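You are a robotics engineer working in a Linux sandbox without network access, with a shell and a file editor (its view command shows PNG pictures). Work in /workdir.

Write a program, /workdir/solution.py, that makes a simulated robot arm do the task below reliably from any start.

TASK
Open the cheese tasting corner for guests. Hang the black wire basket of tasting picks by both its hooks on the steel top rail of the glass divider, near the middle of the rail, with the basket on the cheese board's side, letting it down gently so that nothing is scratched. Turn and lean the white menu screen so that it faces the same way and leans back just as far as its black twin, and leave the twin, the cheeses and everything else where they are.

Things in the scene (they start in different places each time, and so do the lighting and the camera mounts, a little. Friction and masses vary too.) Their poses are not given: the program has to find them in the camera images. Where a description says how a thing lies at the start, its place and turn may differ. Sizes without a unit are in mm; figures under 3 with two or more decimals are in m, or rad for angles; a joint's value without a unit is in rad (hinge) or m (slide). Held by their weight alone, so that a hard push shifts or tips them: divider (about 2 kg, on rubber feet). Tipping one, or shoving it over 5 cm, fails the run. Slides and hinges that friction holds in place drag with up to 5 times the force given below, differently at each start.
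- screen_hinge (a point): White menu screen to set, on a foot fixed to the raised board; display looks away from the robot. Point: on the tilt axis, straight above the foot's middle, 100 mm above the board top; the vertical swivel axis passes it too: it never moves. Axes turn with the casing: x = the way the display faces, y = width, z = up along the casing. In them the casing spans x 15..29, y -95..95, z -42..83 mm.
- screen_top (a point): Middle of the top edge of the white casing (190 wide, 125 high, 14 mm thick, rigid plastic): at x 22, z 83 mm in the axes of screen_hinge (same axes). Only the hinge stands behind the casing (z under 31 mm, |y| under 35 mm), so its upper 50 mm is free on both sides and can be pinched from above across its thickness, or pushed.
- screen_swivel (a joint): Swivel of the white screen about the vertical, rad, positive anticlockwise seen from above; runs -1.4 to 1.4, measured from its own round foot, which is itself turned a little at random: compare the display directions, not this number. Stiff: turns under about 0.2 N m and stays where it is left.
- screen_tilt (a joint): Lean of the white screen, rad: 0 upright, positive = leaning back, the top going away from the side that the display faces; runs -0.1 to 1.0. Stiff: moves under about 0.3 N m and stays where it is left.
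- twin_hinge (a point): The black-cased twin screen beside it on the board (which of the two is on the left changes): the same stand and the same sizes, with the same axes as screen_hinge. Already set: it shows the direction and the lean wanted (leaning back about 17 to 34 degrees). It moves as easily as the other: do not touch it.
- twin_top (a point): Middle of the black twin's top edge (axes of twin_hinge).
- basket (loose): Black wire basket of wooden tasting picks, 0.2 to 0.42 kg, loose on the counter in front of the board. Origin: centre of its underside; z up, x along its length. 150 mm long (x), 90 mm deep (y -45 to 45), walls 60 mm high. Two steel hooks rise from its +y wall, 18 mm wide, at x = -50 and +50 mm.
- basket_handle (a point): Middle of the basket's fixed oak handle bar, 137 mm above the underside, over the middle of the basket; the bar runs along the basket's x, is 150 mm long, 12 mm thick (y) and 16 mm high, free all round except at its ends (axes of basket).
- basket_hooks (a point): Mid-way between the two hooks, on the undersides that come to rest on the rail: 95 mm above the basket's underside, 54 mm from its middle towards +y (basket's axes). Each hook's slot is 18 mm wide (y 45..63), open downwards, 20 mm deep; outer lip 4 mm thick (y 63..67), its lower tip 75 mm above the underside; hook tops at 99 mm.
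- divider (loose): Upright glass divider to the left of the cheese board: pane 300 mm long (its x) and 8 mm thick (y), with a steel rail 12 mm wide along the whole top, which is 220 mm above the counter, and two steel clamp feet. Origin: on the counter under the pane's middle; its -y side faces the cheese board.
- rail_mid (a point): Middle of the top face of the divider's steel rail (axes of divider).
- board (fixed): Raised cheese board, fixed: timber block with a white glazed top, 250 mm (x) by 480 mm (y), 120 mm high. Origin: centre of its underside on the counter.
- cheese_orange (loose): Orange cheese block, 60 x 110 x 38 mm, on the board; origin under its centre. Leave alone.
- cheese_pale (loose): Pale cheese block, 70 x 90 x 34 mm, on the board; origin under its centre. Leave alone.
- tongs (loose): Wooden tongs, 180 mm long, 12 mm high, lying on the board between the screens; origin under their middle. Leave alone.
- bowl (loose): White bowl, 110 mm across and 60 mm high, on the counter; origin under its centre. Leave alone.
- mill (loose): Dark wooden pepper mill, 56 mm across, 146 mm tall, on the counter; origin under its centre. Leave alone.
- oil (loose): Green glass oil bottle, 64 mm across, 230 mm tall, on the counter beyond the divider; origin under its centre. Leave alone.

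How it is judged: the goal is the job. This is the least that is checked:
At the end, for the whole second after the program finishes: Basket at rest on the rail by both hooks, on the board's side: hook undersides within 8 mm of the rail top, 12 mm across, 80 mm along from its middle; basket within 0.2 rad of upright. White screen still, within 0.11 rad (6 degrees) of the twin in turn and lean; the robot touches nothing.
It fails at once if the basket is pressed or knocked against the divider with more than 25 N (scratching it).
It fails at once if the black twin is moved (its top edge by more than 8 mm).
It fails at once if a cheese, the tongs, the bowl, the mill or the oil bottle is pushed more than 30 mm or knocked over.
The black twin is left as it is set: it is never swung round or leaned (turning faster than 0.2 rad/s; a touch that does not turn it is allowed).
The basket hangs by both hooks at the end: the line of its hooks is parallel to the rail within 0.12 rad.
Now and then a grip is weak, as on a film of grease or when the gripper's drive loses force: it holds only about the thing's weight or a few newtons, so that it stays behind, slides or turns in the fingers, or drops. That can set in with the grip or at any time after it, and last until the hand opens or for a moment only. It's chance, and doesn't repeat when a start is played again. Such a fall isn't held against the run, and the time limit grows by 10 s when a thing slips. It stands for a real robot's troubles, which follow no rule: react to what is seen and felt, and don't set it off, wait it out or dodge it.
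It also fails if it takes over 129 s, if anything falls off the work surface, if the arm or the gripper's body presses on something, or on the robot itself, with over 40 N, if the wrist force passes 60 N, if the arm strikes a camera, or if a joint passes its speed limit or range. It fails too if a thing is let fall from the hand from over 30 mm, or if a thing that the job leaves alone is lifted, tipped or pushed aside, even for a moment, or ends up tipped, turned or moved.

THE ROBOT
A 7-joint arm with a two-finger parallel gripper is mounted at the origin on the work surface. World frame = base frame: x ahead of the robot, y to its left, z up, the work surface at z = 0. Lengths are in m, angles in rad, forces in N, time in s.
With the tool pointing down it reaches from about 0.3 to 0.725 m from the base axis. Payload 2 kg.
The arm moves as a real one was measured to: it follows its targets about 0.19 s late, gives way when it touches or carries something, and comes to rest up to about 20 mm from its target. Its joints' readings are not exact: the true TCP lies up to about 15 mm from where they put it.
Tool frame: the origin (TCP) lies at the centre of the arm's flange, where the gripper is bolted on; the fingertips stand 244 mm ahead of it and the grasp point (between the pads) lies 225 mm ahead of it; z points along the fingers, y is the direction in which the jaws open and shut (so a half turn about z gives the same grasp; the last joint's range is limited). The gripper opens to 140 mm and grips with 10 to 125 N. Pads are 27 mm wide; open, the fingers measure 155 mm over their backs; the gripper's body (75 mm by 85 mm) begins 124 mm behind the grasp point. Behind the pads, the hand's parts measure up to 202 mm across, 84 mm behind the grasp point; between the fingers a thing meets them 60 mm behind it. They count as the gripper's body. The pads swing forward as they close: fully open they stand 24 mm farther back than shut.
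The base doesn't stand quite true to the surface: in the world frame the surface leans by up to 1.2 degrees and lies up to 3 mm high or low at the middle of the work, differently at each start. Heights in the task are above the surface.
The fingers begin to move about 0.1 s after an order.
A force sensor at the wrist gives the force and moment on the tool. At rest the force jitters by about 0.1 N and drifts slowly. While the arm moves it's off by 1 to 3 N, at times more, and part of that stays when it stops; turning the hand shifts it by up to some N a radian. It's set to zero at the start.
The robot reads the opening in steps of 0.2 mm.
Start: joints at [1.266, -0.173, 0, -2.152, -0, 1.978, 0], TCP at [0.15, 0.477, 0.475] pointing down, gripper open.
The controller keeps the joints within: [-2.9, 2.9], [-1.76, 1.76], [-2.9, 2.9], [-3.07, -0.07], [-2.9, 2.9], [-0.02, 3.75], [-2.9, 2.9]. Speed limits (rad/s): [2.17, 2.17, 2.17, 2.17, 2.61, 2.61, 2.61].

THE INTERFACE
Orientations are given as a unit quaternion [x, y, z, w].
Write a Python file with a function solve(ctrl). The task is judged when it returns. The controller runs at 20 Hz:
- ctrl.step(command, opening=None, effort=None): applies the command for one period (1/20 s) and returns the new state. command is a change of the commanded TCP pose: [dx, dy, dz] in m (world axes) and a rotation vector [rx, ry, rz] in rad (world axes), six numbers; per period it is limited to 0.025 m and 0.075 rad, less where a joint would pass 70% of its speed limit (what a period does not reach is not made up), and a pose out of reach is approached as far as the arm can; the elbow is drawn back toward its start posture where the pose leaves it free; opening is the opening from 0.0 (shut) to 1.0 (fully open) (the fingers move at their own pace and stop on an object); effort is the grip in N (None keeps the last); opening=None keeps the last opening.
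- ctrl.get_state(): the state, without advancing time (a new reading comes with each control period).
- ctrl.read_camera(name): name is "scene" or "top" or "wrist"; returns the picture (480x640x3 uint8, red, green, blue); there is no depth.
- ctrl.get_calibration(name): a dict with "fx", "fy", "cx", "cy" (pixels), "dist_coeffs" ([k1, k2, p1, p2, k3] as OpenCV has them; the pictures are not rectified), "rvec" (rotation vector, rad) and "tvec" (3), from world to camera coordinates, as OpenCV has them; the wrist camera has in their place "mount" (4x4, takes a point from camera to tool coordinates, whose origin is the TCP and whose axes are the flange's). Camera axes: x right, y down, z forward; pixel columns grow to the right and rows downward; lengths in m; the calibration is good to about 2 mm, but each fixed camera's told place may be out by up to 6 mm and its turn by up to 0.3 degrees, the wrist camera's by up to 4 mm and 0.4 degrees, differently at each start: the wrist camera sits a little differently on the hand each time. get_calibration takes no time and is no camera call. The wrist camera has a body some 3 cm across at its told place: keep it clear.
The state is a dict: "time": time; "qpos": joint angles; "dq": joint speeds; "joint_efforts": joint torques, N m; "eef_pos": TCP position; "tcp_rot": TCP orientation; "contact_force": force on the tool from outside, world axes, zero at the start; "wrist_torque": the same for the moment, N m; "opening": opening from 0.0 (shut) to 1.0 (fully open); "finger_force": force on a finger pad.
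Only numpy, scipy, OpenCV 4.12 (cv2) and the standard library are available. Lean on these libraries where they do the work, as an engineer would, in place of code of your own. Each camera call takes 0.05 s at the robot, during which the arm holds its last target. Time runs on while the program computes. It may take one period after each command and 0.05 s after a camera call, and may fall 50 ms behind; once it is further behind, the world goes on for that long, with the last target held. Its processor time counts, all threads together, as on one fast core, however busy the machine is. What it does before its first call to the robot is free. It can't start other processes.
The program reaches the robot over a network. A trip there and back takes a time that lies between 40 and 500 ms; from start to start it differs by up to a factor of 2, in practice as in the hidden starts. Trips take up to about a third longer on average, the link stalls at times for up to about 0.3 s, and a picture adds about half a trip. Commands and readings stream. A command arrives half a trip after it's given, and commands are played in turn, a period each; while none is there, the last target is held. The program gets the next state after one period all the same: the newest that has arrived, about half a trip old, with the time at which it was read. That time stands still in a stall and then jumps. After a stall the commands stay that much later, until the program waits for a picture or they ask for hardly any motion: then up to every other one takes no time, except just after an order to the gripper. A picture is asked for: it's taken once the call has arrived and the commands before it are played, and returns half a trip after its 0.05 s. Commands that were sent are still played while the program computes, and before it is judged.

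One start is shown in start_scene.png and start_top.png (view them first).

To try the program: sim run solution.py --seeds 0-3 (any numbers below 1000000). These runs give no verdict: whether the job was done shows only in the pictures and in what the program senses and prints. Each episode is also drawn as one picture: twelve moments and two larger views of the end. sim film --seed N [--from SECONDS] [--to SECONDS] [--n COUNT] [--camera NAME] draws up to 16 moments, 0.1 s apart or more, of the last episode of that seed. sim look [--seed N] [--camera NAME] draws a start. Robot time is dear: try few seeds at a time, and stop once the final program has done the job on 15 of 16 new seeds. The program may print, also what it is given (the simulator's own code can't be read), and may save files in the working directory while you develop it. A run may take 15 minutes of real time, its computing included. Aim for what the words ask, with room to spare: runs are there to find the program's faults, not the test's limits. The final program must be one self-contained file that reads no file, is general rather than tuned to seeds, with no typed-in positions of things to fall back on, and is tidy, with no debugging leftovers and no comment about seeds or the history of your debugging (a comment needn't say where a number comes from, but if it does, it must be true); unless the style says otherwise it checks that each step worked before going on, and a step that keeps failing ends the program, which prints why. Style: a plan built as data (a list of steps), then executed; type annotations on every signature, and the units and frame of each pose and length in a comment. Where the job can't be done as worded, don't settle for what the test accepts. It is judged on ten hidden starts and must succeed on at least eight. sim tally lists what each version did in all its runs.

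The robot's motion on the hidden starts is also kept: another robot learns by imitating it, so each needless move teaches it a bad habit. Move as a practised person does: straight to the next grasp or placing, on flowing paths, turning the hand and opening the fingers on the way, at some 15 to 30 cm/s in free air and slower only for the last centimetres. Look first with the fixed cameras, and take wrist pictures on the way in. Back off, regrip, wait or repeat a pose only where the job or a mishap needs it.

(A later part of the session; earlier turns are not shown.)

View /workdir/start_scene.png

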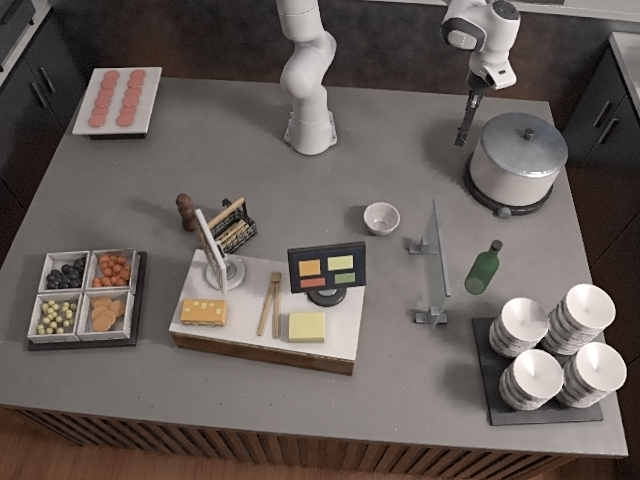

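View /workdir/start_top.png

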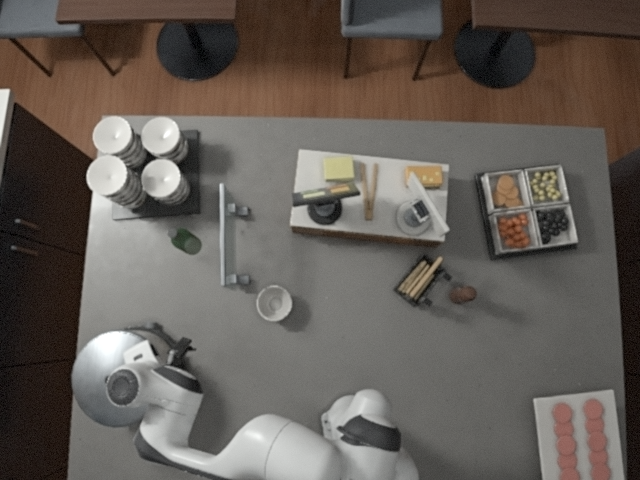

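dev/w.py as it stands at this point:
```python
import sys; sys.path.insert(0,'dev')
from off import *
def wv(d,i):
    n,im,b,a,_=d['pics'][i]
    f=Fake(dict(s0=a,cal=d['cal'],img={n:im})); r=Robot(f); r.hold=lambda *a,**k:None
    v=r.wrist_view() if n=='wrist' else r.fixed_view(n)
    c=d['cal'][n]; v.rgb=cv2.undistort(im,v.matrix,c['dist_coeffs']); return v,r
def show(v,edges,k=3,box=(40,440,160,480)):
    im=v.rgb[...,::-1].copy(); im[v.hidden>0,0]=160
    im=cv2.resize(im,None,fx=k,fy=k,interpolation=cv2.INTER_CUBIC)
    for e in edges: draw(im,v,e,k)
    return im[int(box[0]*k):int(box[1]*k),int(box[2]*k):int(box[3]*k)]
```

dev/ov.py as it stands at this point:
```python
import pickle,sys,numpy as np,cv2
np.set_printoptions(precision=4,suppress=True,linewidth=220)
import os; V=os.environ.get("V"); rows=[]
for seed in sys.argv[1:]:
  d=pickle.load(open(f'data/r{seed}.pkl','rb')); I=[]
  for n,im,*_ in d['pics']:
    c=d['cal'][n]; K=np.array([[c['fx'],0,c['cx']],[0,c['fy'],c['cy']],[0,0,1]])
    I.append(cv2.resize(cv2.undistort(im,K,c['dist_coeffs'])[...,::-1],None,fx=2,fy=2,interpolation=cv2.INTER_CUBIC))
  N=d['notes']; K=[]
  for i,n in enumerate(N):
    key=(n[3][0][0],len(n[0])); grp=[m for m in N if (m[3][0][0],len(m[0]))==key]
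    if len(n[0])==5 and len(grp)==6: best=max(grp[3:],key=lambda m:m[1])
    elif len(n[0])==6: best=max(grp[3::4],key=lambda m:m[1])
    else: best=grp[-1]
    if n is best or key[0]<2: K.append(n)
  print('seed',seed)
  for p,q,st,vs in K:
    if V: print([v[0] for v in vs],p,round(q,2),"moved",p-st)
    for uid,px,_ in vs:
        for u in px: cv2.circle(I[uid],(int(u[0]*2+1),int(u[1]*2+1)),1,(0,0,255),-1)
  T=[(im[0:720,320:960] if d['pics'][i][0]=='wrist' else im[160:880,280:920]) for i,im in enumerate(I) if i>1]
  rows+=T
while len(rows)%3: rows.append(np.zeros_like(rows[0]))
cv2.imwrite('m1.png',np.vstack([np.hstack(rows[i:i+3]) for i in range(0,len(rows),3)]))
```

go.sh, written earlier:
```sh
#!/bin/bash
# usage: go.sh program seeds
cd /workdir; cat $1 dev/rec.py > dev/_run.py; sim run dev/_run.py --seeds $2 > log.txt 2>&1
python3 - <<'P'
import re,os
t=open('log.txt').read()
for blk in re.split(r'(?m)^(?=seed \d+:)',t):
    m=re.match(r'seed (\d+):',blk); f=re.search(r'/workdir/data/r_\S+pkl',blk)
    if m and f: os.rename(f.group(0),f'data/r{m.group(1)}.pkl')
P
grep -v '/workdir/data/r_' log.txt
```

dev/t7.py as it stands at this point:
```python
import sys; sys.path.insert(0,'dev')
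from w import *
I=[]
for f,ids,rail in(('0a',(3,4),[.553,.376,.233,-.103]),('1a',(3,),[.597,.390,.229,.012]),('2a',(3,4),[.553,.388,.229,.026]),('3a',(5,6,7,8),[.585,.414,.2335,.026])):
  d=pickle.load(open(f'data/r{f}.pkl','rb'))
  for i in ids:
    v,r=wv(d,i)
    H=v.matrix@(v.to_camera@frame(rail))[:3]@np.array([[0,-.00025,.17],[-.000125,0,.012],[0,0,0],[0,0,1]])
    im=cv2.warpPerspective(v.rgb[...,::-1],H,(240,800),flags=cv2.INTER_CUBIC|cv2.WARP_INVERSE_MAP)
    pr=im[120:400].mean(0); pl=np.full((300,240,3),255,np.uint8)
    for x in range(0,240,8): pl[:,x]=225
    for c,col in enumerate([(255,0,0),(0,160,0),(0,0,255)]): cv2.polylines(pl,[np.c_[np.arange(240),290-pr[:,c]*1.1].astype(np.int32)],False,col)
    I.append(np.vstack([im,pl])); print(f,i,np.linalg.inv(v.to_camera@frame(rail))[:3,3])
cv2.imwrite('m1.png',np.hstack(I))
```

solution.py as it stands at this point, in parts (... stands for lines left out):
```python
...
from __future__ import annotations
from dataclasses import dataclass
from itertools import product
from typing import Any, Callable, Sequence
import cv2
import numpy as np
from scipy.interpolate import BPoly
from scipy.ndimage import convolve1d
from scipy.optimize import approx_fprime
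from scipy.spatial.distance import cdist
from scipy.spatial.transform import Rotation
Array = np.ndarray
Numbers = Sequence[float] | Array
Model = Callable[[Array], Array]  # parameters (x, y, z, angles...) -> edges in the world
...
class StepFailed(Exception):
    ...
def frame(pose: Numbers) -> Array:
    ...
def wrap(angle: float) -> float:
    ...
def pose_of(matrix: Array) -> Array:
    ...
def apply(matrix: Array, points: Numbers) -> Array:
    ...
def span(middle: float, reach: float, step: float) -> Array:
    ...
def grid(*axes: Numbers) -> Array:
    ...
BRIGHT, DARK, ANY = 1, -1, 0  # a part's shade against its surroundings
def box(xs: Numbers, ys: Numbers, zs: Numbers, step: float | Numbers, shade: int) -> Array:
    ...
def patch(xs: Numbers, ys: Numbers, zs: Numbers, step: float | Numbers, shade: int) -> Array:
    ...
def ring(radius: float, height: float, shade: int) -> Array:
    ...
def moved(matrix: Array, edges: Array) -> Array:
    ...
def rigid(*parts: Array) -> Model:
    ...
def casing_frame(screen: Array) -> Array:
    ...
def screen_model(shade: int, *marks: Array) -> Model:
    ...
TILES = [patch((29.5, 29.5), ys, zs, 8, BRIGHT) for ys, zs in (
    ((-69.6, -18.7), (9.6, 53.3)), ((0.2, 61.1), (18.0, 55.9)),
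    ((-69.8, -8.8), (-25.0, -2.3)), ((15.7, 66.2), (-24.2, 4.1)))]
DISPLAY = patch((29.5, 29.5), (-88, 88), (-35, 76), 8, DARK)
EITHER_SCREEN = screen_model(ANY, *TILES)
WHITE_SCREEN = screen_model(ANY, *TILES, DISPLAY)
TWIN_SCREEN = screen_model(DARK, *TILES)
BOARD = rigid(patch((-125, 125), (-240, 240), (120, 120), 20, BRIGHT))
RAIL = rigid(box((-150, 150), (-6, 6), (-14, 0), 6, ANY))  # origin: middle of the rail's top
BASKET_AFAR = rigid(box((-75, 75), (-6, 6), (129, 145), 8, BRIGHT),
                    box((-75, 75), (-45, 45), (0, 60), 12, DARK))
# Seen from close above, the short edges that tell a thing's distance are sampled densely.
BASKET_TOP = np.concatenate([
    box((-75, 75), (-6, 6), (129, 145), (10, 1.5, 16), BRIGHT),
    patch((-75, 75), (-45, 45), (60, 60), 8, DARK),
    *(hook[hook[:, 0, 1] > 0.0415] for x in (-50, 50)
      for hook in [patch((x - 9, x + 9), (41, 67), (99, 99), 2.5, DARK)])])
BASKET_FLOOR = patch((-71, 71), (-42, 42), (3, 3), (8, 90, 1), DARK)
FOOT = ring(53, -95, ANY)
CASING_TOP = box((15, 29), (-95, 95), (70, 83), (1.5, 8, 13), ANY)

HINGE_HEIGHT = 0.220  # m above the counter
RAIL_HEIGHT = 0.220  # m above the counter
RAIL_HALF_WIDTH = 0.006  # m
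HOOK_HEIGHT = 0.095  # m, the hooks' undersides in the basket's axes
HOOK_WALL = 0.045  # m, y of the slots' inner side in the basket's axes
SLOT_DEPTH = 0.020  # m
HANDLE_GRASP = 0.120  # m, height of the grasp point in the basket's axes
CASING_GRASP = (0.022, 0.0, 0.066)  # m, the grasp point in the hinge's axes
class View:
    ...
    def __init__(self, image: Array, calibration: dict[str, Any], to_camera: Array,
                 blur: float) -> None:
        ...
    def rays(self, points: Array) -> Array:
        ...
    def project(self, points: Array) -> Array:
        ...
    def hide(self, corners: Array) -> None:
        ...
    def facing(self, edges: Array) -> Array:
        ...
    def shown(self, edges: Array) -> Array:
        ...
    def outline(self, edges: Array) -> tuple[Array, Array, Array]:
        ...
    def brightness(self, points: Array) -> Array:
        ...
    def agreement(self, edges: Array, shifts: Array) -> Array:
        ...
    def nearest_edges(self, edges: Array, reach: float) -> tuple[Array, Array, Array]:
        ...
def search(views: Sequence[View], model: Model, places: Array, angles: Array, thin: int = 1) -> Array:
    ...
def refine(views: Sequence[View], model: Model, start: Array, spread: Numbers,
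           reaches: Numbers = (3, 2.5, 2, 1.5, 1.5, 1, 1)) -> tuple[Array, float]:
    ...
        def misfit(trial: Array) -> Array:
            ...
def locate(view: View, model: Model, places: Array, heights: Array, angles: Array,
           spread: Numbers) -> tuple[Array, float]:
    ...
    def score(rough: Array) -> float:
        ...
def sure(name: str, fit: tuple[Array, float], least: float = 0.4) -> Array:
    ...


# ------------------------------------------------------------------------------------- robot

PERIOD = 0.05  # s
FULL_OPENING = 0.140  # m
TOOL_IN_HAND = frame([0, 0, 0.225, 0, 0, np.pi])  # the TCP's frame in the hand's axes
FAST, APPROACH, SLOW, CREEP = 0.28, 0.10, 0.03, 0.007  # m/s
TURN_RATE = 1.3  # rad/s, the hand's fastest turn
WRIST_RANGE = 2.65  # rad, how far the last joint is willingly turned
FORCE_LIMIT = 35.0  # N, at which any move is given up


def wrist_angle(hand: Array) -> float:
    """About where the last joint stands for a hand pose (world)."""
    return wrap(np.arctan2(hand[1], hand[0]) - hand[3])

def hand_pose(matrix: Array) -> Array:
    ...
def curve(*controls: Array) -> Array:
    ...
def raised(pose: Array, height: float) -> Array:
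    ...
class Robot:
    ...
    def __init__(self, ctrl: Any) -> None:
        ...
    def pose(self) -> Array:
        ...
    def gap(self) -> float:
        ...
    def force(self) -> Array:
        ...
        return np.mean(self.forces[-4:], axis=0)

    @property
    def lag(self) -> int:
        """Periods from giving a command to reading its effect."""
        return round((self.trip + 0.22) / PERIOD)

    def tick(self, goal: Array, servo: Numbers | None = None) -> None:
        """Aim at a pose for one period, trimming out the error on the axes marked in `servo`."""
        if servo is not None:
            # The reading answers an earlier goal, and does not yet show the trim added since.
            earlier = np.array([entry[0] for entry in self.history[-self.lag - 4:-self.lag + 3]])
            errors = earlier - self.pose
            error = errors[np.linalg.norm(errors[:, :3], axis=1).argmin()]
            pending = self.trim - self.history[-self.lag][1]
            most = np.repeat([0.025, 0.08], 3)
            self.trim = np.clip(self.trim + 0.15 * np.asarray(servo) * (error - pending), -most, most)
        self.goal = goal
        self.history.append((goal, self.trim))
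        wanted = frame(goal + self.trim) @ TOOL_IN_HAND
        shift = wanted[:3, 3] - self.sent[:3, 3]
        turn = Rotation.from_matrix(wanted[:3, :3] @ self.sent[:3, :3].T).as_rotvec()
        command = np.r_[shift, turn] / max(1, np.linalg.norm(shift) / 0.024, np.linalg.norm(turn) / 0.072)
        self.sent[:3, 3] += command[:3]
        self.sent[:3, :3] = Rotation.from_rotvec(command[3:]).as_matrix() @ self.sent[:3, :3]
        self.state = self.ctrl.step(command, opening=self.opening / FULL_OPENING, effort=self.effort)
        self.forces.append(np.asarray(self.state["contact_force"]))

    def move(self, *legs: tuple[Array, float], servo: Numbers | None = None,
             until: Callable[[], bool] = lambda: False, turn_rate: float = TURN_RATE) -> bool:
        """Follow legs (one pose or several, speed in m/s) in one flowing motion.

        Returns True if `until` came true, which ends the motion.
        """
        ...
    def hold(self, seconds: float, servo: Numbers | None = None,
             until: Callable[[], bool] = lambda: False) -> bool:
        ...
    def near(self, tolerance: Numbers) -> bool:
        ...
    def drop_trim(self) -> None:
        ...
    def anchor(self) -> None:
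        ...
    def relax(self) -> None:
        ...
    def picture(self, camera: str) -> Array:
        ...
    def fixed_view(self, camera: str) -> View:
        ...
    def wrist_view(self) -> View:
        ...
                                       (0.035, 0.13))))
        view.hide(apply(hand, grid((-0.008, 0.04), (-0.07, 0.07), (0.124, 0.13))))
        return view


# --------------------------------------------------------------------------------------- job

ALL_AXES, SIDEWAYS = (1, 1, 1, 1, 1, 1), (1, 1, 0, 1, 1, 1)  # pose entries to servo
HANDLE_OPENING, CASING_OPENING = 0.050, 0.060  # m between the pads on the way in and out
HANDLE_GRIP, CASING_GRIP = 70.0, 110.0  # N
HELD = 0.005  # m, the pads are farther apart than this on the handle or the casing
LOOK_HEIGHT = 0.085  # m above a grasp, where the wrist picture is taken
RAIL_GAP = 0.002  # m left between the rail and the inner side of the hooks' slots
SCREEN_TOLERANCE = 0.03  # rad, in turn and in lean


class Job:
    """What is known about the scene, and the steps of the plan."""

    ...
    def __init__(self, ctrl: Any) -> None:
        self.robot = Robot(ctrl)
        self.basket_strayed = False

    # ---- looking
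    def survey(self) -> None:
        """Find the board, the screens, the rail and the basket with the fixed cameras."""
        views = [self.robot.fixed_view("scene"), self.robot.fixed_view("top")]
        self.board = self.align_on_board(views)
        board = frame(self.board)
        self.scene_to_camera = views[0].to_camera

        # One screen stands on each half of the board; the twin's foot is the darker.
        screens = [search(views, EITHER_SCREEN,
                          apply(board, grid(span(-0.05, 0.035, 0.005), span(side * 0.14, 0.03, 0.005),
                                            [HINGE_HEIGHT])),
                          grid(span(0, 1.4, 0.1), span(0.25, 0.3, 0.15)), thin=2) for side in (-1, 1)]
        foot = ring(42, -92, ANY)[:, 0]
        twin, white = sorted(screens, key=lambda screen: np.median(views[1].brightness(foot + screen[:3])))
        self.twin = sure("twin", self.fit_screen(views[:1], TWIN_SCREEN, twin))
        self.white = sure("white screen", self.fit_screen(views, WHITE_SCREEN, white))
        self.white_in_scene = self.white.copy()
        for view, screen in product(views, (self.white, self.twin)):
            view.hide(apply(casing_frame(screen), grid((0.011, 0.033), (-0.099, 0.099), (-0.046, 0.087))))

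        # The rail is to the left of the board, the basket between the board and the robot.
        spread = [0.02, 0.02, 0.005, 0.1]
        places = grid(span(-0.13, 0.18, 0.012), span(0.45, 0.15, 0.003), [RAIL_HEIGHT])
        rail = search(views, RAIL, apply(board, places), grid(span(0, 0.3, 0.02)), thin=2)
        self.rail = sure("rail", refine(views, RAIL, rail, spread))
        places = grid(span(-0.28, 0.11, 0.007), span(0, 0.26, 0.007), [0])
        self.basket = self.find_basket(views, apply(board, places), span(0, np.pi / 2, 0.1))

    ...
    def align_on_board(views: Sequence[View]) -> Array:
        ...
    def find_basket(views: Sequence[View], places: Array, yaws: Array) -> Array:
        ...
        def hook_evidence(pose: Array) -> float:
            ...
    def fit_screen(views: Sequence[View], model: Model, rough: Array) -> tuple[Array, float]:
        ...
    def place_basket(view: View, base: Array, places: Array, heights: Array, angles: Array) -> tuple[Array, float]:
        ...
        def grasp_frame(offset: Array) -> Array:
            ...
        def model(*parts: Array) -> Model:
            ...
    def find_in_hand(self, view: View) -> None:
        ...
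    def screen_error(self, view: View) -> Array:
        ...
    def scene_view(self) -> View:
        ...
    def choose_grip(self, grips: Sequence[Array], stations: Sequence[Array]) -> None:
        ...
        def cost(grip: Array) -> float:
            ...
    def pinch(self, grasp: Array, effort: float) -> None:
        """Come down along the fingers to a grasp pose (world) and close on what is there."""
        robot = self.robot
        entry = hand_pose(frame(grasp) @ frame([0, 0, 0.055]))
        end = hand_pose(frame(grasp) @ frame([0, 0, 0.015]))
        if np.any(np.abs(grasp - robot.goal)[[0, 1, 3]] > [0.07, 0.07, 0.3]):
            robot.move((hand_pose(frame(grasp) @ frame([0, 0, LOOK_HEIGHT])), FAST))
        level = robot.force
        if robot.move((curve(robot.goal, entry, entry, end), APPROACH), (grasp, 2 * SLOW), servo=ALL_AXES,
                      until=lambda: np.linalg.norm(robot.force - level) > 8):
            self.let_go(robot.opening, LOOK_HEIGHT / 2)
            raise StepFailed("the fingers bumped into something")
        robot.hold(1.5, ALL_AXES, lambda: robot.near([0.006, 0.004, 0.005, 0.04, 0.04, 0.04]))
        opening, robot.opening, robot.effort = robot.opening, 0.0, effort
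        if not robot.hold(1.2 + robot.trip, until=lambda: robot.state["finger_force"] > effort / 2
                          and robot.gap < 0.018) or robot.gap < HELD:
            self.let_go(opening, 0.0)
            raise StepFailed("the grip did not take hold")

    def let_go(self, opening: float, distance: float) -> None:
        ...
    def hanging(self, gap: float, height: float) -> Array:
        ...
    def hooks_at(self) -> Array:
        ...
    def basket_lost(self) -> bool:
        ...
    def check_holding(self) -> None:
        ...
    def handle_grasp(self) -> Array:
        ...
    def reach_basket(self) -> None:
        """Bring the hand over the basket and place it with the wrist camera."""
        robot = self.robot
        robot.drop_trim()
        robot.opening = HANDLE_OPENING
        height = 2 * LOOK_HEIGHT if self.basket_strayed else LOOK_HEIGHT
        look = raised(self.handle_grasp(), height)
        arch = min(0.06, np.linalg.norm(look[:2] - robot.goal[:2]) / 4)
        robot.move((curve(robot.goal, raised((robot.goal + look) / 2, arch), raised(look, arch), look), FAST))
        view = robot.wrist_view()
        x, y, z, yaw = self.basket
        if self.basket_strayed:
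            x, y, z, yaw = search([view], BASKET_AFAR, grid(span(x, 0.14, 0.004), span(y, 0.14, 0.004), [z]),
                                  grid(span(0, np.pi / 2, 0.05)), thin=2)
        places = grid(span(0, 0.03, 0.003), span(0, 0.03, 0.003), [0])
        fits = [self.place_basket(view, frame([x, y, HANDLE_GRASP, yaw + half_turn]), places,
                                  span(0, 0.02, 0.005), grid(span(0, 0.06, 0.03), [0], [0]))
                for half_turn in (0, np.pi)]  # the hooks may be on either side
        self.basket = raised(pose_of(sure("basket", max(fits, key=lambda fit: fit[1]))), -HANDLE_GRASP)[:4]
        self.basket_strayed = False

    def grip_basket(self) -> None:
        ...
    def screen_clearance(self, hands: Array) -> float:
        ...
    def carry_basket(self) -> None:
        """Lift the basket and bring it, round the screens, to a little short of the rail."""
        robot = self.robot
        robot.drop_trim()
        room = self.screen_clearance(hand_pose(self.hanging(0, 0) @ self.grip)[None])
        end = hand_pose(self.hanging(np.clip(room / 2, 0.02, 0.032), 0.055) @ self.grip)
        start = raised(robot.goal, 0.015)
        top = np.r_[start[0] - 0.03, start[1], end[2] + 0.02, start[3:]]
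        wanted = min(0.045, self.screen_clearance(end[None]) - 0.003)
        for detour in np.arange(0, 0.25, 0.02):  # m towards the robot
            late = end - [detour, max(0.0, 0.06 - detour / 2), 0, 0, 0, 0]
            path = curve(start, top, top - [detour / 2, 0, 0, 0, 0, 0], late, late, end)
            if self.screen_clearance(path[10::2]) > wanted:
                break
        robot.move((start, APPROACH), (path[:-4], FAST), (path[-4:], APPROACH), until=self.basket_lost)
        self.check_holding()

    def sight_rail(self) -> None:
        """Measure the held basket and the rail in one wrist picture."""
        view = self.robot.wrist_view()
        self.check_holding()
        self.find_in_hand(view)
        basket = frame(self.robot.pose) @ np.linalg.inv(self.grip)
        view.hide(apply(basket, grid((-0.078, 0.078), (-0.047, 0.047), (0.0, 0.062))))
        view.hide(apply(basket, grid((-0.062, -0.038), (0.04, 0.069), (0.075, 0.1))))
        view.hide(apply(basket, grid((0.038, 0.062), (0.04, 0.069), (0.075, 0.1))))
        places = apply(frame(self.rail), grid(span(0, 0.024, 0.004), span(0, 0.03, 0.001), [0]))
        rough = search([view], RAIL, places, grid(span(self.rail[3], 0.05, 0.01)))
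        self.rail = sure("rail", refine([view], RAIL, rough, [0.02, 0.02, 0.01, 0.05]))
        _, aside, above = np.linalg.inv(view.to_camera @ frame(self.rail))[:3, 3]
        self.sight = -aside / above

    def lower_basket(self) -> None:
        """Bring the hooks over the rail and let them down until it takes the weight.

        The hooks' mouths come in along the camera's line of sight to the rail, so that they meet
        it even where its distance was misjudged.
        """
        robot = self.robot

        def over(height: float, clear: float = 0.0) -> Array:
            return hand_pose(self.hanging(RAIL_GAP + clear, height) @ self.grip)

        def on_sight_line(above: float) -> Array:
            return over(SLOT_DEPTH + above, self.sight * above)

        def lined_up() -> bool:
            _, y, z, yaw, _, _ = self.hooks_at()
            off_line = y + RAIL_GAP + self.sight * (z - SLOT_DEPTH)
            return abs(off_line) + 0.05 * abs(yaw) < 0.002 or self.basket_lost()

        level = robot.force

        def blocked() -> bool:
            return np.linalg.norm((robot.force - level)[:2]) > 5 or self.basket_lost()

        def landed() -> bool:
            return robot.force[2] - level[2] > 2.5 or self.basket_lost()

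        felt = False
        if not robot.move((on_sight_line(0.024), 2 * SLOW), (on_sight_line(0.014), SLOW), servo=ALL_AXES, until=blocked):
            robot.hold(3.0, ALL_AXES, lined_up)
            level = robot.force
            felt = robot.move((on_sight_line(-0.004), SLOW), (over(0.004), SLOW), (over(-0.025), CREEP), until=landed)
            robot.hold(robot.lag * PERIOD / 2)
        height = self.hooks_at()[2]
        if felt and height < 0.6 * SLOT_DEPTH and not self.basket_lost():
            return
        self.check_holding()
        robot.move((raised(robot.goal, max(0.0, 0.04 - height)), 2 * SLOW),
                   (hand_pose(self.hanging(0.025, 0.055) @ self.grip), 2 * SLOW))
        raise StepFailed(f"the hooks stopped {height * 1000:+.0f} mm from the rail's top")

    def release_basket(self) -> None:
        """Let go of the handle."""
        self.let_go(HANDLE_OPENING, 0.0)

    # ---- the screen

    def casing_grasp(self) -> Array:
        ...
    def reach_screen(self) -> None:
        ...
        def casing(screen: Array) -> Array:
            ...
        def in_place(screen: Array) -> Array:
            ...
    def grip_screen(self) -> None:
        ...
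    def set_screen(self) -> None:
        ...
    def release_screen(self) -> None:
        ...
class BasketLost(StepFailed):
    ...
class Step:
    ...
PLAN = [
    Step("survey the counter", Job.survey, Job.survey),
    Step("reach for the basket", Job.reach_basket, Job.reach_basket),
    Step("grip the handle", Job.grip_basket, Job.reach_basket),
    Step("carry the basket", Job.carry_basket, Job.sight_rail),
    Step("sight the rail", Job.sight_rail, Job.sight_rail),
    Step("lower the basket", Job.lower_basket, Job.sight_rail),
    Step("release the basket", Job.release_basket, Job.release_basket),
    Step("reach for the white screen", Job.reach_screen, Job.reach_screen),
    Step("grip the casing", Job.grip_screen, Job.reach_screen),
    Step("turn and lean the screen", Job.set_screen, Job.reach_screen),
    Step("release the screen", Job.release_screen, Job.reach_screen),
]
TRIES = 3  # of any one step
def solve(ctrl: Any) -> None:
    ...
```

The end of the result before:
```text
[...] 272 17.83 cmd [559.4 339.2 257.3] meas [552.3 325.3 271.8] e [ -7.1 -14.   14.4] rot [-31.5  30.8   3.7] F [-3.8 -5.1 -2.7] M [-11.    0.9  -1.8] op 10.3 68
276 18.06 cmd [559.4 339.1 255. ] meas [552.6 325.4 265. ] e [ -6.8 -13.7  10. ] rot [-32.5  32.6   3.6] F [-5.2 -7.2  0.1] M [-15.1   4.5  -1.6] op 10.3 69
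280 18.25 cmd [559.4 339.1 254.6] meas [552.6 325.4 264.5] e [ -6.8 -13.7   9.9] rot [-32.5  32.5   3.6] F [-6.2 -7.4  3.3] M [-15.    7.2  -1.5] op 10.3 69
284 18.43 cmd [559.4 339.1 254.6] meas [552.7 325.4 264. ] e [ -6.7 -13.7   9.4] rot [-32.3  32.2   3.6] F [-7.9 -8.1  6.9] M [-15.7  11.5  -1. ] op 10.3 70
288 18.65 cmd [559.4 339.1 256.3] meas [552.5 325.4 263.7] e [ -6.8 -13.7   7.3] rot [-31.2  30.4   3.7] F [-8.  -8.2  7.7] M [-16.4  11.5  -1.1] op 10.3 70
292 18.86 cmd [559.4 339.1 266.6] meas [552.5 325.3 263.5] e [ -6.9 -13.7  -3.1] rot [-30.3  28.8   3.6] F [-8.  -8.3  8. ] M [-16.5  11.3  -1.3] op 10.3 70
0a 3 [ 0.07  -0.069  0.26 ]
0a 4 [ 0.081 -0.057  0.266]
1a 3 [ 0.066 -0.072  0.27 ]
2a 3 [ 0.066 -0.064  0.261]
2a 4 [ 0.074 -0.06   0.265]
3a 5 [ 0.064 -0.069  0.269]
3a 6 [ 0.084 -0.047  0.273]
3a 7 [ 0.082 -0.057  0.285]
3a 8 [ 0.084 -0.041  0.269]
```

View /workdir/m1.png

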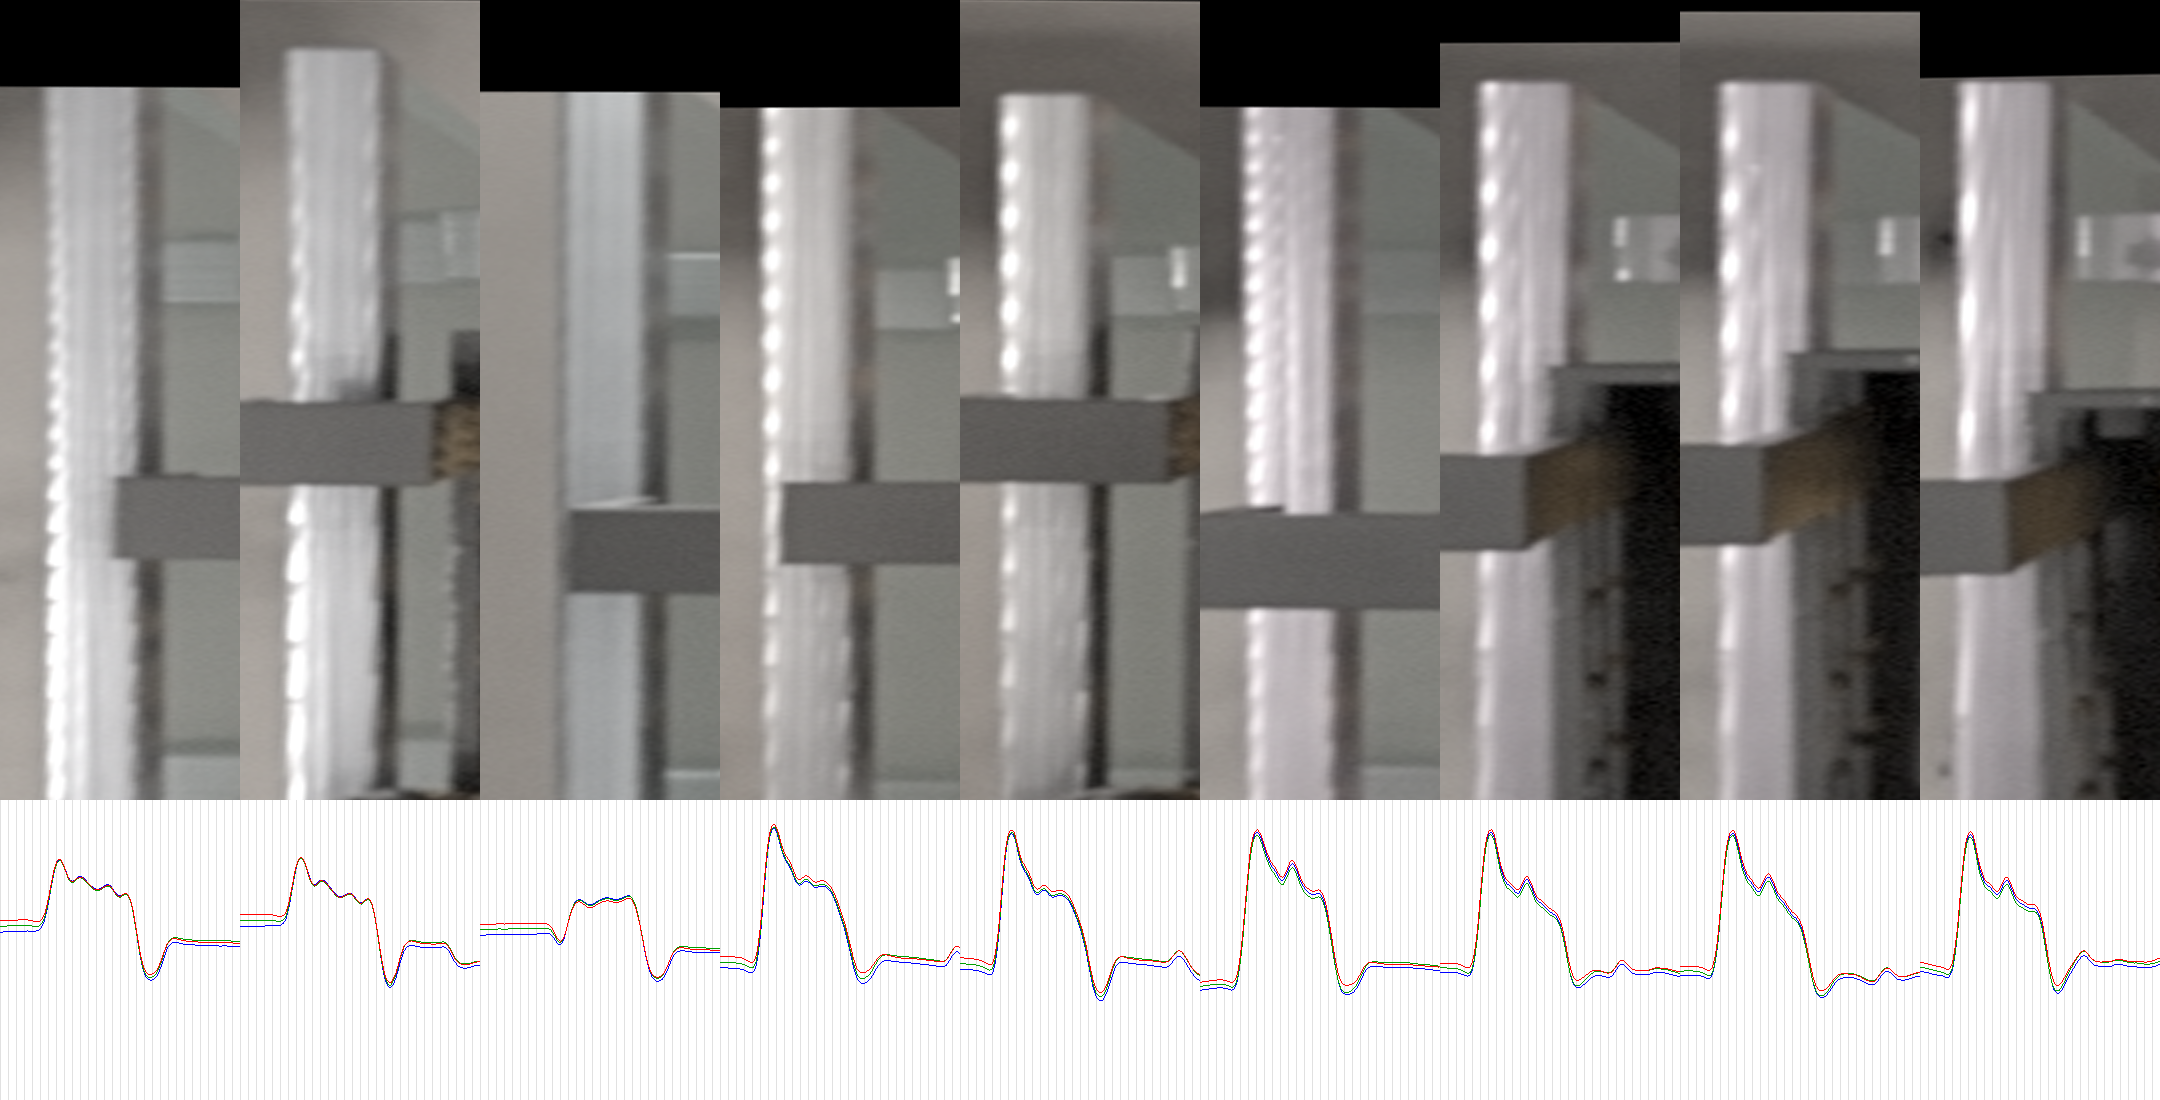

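```bash
cd /workdir; python3 - <<'E'
s=open('solution.py').read()
def rep(a,b):
    global s
    assert s.count(a)==1,(s.count(a),a); s=s.replace(a,b)
def between(a,b,new):
    global s
    i=s.index(a); j=s.index(b,i); s=s[:i]+new+s[j:]
rep("RAIL = rigid(box((-150, 150), (-6, 6), (-14, 0), 6, ANY))","RAIL_AFAR = rigid(box((-150, 150), (-6, 6), (-11, 0), 6, ANY))")
rep("FOOT = ring(53, -95, ANY)\n",'''FOOT = ring(53, -95, ANY)
RAIL_TOP = patch((-150, 150), (-5.6, 5.6), (0, 0), (4, 2, 1), BRIGHT)  # between its bevels
RAIL_TOP[RAIL_TOP[:, 0, 1] > 0, 4] = 0  # glare can make the counter beyond it the brighter
''')
rep('''        rail = search(views, RAIL, apply''','''        rail = search(views, RAIL_AFAR, apply''')
rep('''        spread = [0.02, 0.02, 0.005, 0.1]
        places = grid(span(-0.13''','''        places = grid(span(-0.13''')
rep("refine(views, RAIL, rail, spread))","refine(views, RAIL_AFAR, rail, [0.02, 0.02, 0.001, 0.1]))")
rep('''        rough = search([view], RAIL, places, grid(span(self.rail[3], 0.05, 0.01)))
        self.rail = sure("rail", refine([view], RAIL, rough, [0.02, 0.02, 0.01, 0.05]))
''','''        rough = search([view], rigid(RAIL_TOP), places, grid(span(self.rail[3], 0.05, 0.01)))
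        # One picture cannot tell the rail's height, so that is held fixed.
        self.rail = sure("rail", refine([view], rigid(RAIL_TOP), rough, [0.005, 0.005, 1e-6, 0.02]))
''')
rep('''        self.basket_strayed = False

    def grip_basket''','''        self.basket_strayed = False
        self.rail[2] = self.basket[2] + RAIL_HEIGHT + REACH_SAG

    def grip_basket''')
rep("RAIL_GAP =","REACH_SAG = 0.005  # m by which the joints overstate the hand's height more at the rail than at the basket\nRAIL_GAP =")
rep("0.02, 0.032), 0.055)","0.02, 0.032), STANDOFF_HEIGHT)")
rep("REACH_SAG =","STANDOFF_HEIGHT = 0.060  # m above hanging, where the rail is sighted\nREACH_SAG =")
rep("ALL_AXES, SIDEWAYS = (1, 1, 1, 1, 1, 1), (1, 1, 0, 1, 1, 1)  # pose entries to servo\n","")
s=s.replace("servo=ALL_AXES","servo=True").replace(", ALL_AXES, ",", True, ").replace("servo: Numbers | None = None","servo: bool = False")
rep("if servo is not None:","if servo:")
rep("trimming out the error on the axes marked in `servo`","with `servo`, trim out the error in place and yaw")
rep("Aim at a pose for one period, with","Aim at a pose for one period; with")
rep("0.15 * np.asarray(servo) * (error - pending)","SERVO_GAIN * (error - pending)")
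rep("FORCE_LIMIT =","SERVO_GAIN = np.array([0.2, 0.2, 0.15, 0.2, 0, 0])  # share of the pose's error trimmed a period\nFORCE_LIMIT =")
rep("[0.006, 0.004, 0.005, 0.04, 0.04, 0.04]","[0.007, 0.004, 0.006, 0.04, 0.1, 0.1]")
between("        def over(height","    def release_basket",'''        def over(height: float, clear: float = 0.0) -> Array:
            return hand_pose(self.hanging(self.rail_gap + clear, height) @ self.grip)

        def on_sight_line(above: float) -> Array:
            return over(SLOT_DEPTH + above, self.sight * above)

        def blocked() -> bool:
            return np.linalg.norm((robot.force - level)[:2]) > 3 or self.basket_lost()

        def lined_up() -> bool:
            _, y, z, yaw, _, _ = self.hooks_at()
            off_line = y + self.rail_gap + self.sight * (z - SLOT_DEPTH)
            return abs(off_line - 0.0005) + 0.05 * abs(yaw) < 0.0025 or blocked()

        def landed() -> bool:
            return robot.force[2] - level[2] > 2.5 or self.basket_lost()

        level, felt = robot.force, False
        if not robot.move((on_sight_line(0.028), 2 * SLOW), (on_sight_line(0.016), SLOW), servo=True, until=blocked):
            robot.hold(3.0, True, lined_up)
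        if not blocked():
            level = robot.force
            felt = robot.move((on_sight_line(-0.006), SLOW), (over(-0.03), CREEP), until=landed)
            robot.hold(robot.lag * PERIOD / 2)
        height = self.hooks_at()[2]
        if felt and height < 0.6 * SLOT_DEPTH and not self.basket_lost():
            return
        self.check_holding()
        if felt:  # either a lip sits on the rail or the rail is higher than thought: allow for both
            self.rail[2] += min(height, SLOT_DEPTH) / 2
            self.rail_gap = 0.0
        robot.move((over(STANDOFF_HEIGHT, 0.004), 2 * SLOW), (over(STANDOFF_HEIGHT, 0.022), 2 * SLOW))
        raise StepFailed(f"the hooks stopped {height * 1000:+.0f} mm from the rail's top")

''')
rep("        self.basket_strayed = False\n\n    # ---- looking","        self.basket_strayed = False  # whether it has slipped from the hand since it was last seen\n        self.rail_gap = RAIL_GAP  # m\n\n    # ---- looking")
rep("0.10, 0.03, 0.007","0.10, 0.03, 0.012")
open('solution.py','w').write(s)
E
cat > dev/t8.py <<'E'
import sys; sys.path.insert(0,'dev')
from w import *
for f,ids,rail in(('0a',(3,4),[.553,.386,.235,-.09]),('1a',(3,),[.597,.380,.232,.02]),('2a',(3,4),[.543,.403,.229,.05]),('3a',(5,6,7,8),[.574,.424,.2335,.035])):
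  d=pickle.load(open(f'data/r{f}.pkl','rb'))
  for i in ids:
    v,r=wv(d,i); j=Job(r.ctrl); j.robot.wrist_view=lambda:v; j.grip=frame([0,0,.12,np.pi]); j.rail=np.array(rail)
    if f=='3a': j.find_in_hand(v)
    j.sight_rail(); print(f,i,j.rail*1e3,j.sight,j.hooks_at()*1e3)
E
python3 dev/t8.py && dev/go.sh solution.py 0-1; python3 dev/ov.py 0 1
```

View /workdir/m1.png

```text
0a 3 [ 552.096  375.995  235.    -103.104] 0.26793675350429 [ -5.25  -25.599  24.929 -12.528  10.917 -13.217]
0a 4 [ 560.092  375.072  235.    -102.837] 0.21437894896287232 [  4.924  -7.825  28.805  -7.371 -20.306   8.154]
1a 3 [593.193 386.691 232.     10.536] 0.25699266739276666 [ -8.41  -23.324  39.523  -1.164  21.669 -22.919]
2a 3 [567.689 389.5   229.     27.379] 0.24901363418627942 [-22.615 -20.482  27.168  -1.427  27.674  -9.527]
2a 4 [549.479 389.264 229.     27.33 ] 0.23073415096692976 [ 15.59  -11.058  29.271 -20.4   -63.813  12.593]
3a 5 [578.227 414.58  233.5    27.819] 0.2598183876517548 [ -5.348 -22.457  58.672 -11.347 -29.78   12.891]
3a 6 [584.464 415.716 233.5    24.508] 0.17878790373513712 [  4.806  -3.047  64.098   5.534 -15.111  14.614]
3a 7 [584.422 415.449 233.5    25.464] 0.20638756176494474 [  7.237  -6.924  75.764   3.564 -32.842  41.999]
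3a 8 [585.741 415.891 233.5    23.171] 0.1573505874212274 [-1.684 -2.354 60.802 27.783 10.553 -7.046]
seed 0: ran (37.43 s, 1.66 s of it while the program computed)
  peaks (forces smoothed over 0.04 s; joint_speed as a share of its limit): {'wrist_N': 6.27, 'joint_speed': 0.45}
  printed:
      1.5 s  done: survey the counter
      5.8 s  done: reach for the basket
      8.6 s  done: grip the handle
     12.3 s  done: carry the basket
     13.4 s  done: sight the rail
     19.8 s  done: lower the basket
       hooks [ -0.2  -0.8   1.9  13.   20.3 -20.4] F [-5.2 -4.6  1.5] trip 0.5
     20.5 s  done: release the basket
     24.8 s  done: reach for the white screen
     28.0 s  done: grip the casing
     33.0 s  done: turn and lean the screen
    white screen against its twin: turn +0.026 rad, lean -0.007 rad
     35.8 s  done: release the screen
seed 1: ran (31.57 s, 1.62 s of it while the program computed)
  peaks (forces smoothed over 0.04 s; joint_speed as a share of its limit): {'wrist_N': 9.11, 'joint_speed': 0.51}
  printed:
      0.9 s  done: survey the counter
      4.9 s  done: reach for the basket
      7.5 s  done: grip the handle
     10.2 s  done: carry the basket
     11.1 s  done: sight the rail
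     17.1 s  done: lower the basket
       hooks [  3.5   0.7  -2.9  17.   22.1 -13. ] F [-2.2  0.5  1.6] trip 0.32
     17.6 s  done: release the basket
     21.3 s  done: reach for the white screen
     23.8 s  done: grip the casing
     27.7 s  done: turn and lean the screen
    white screen against its twin: turn +0.004 rad, lean +0.000 rad
     30.0 s  done: release the screen
seed 0 drawn, picture: /workdir/pics/film_23_0.png
seed 1 drawn, picture: /workdir/pics/film_23_1.png
2 run
seed 0
seed 1
```

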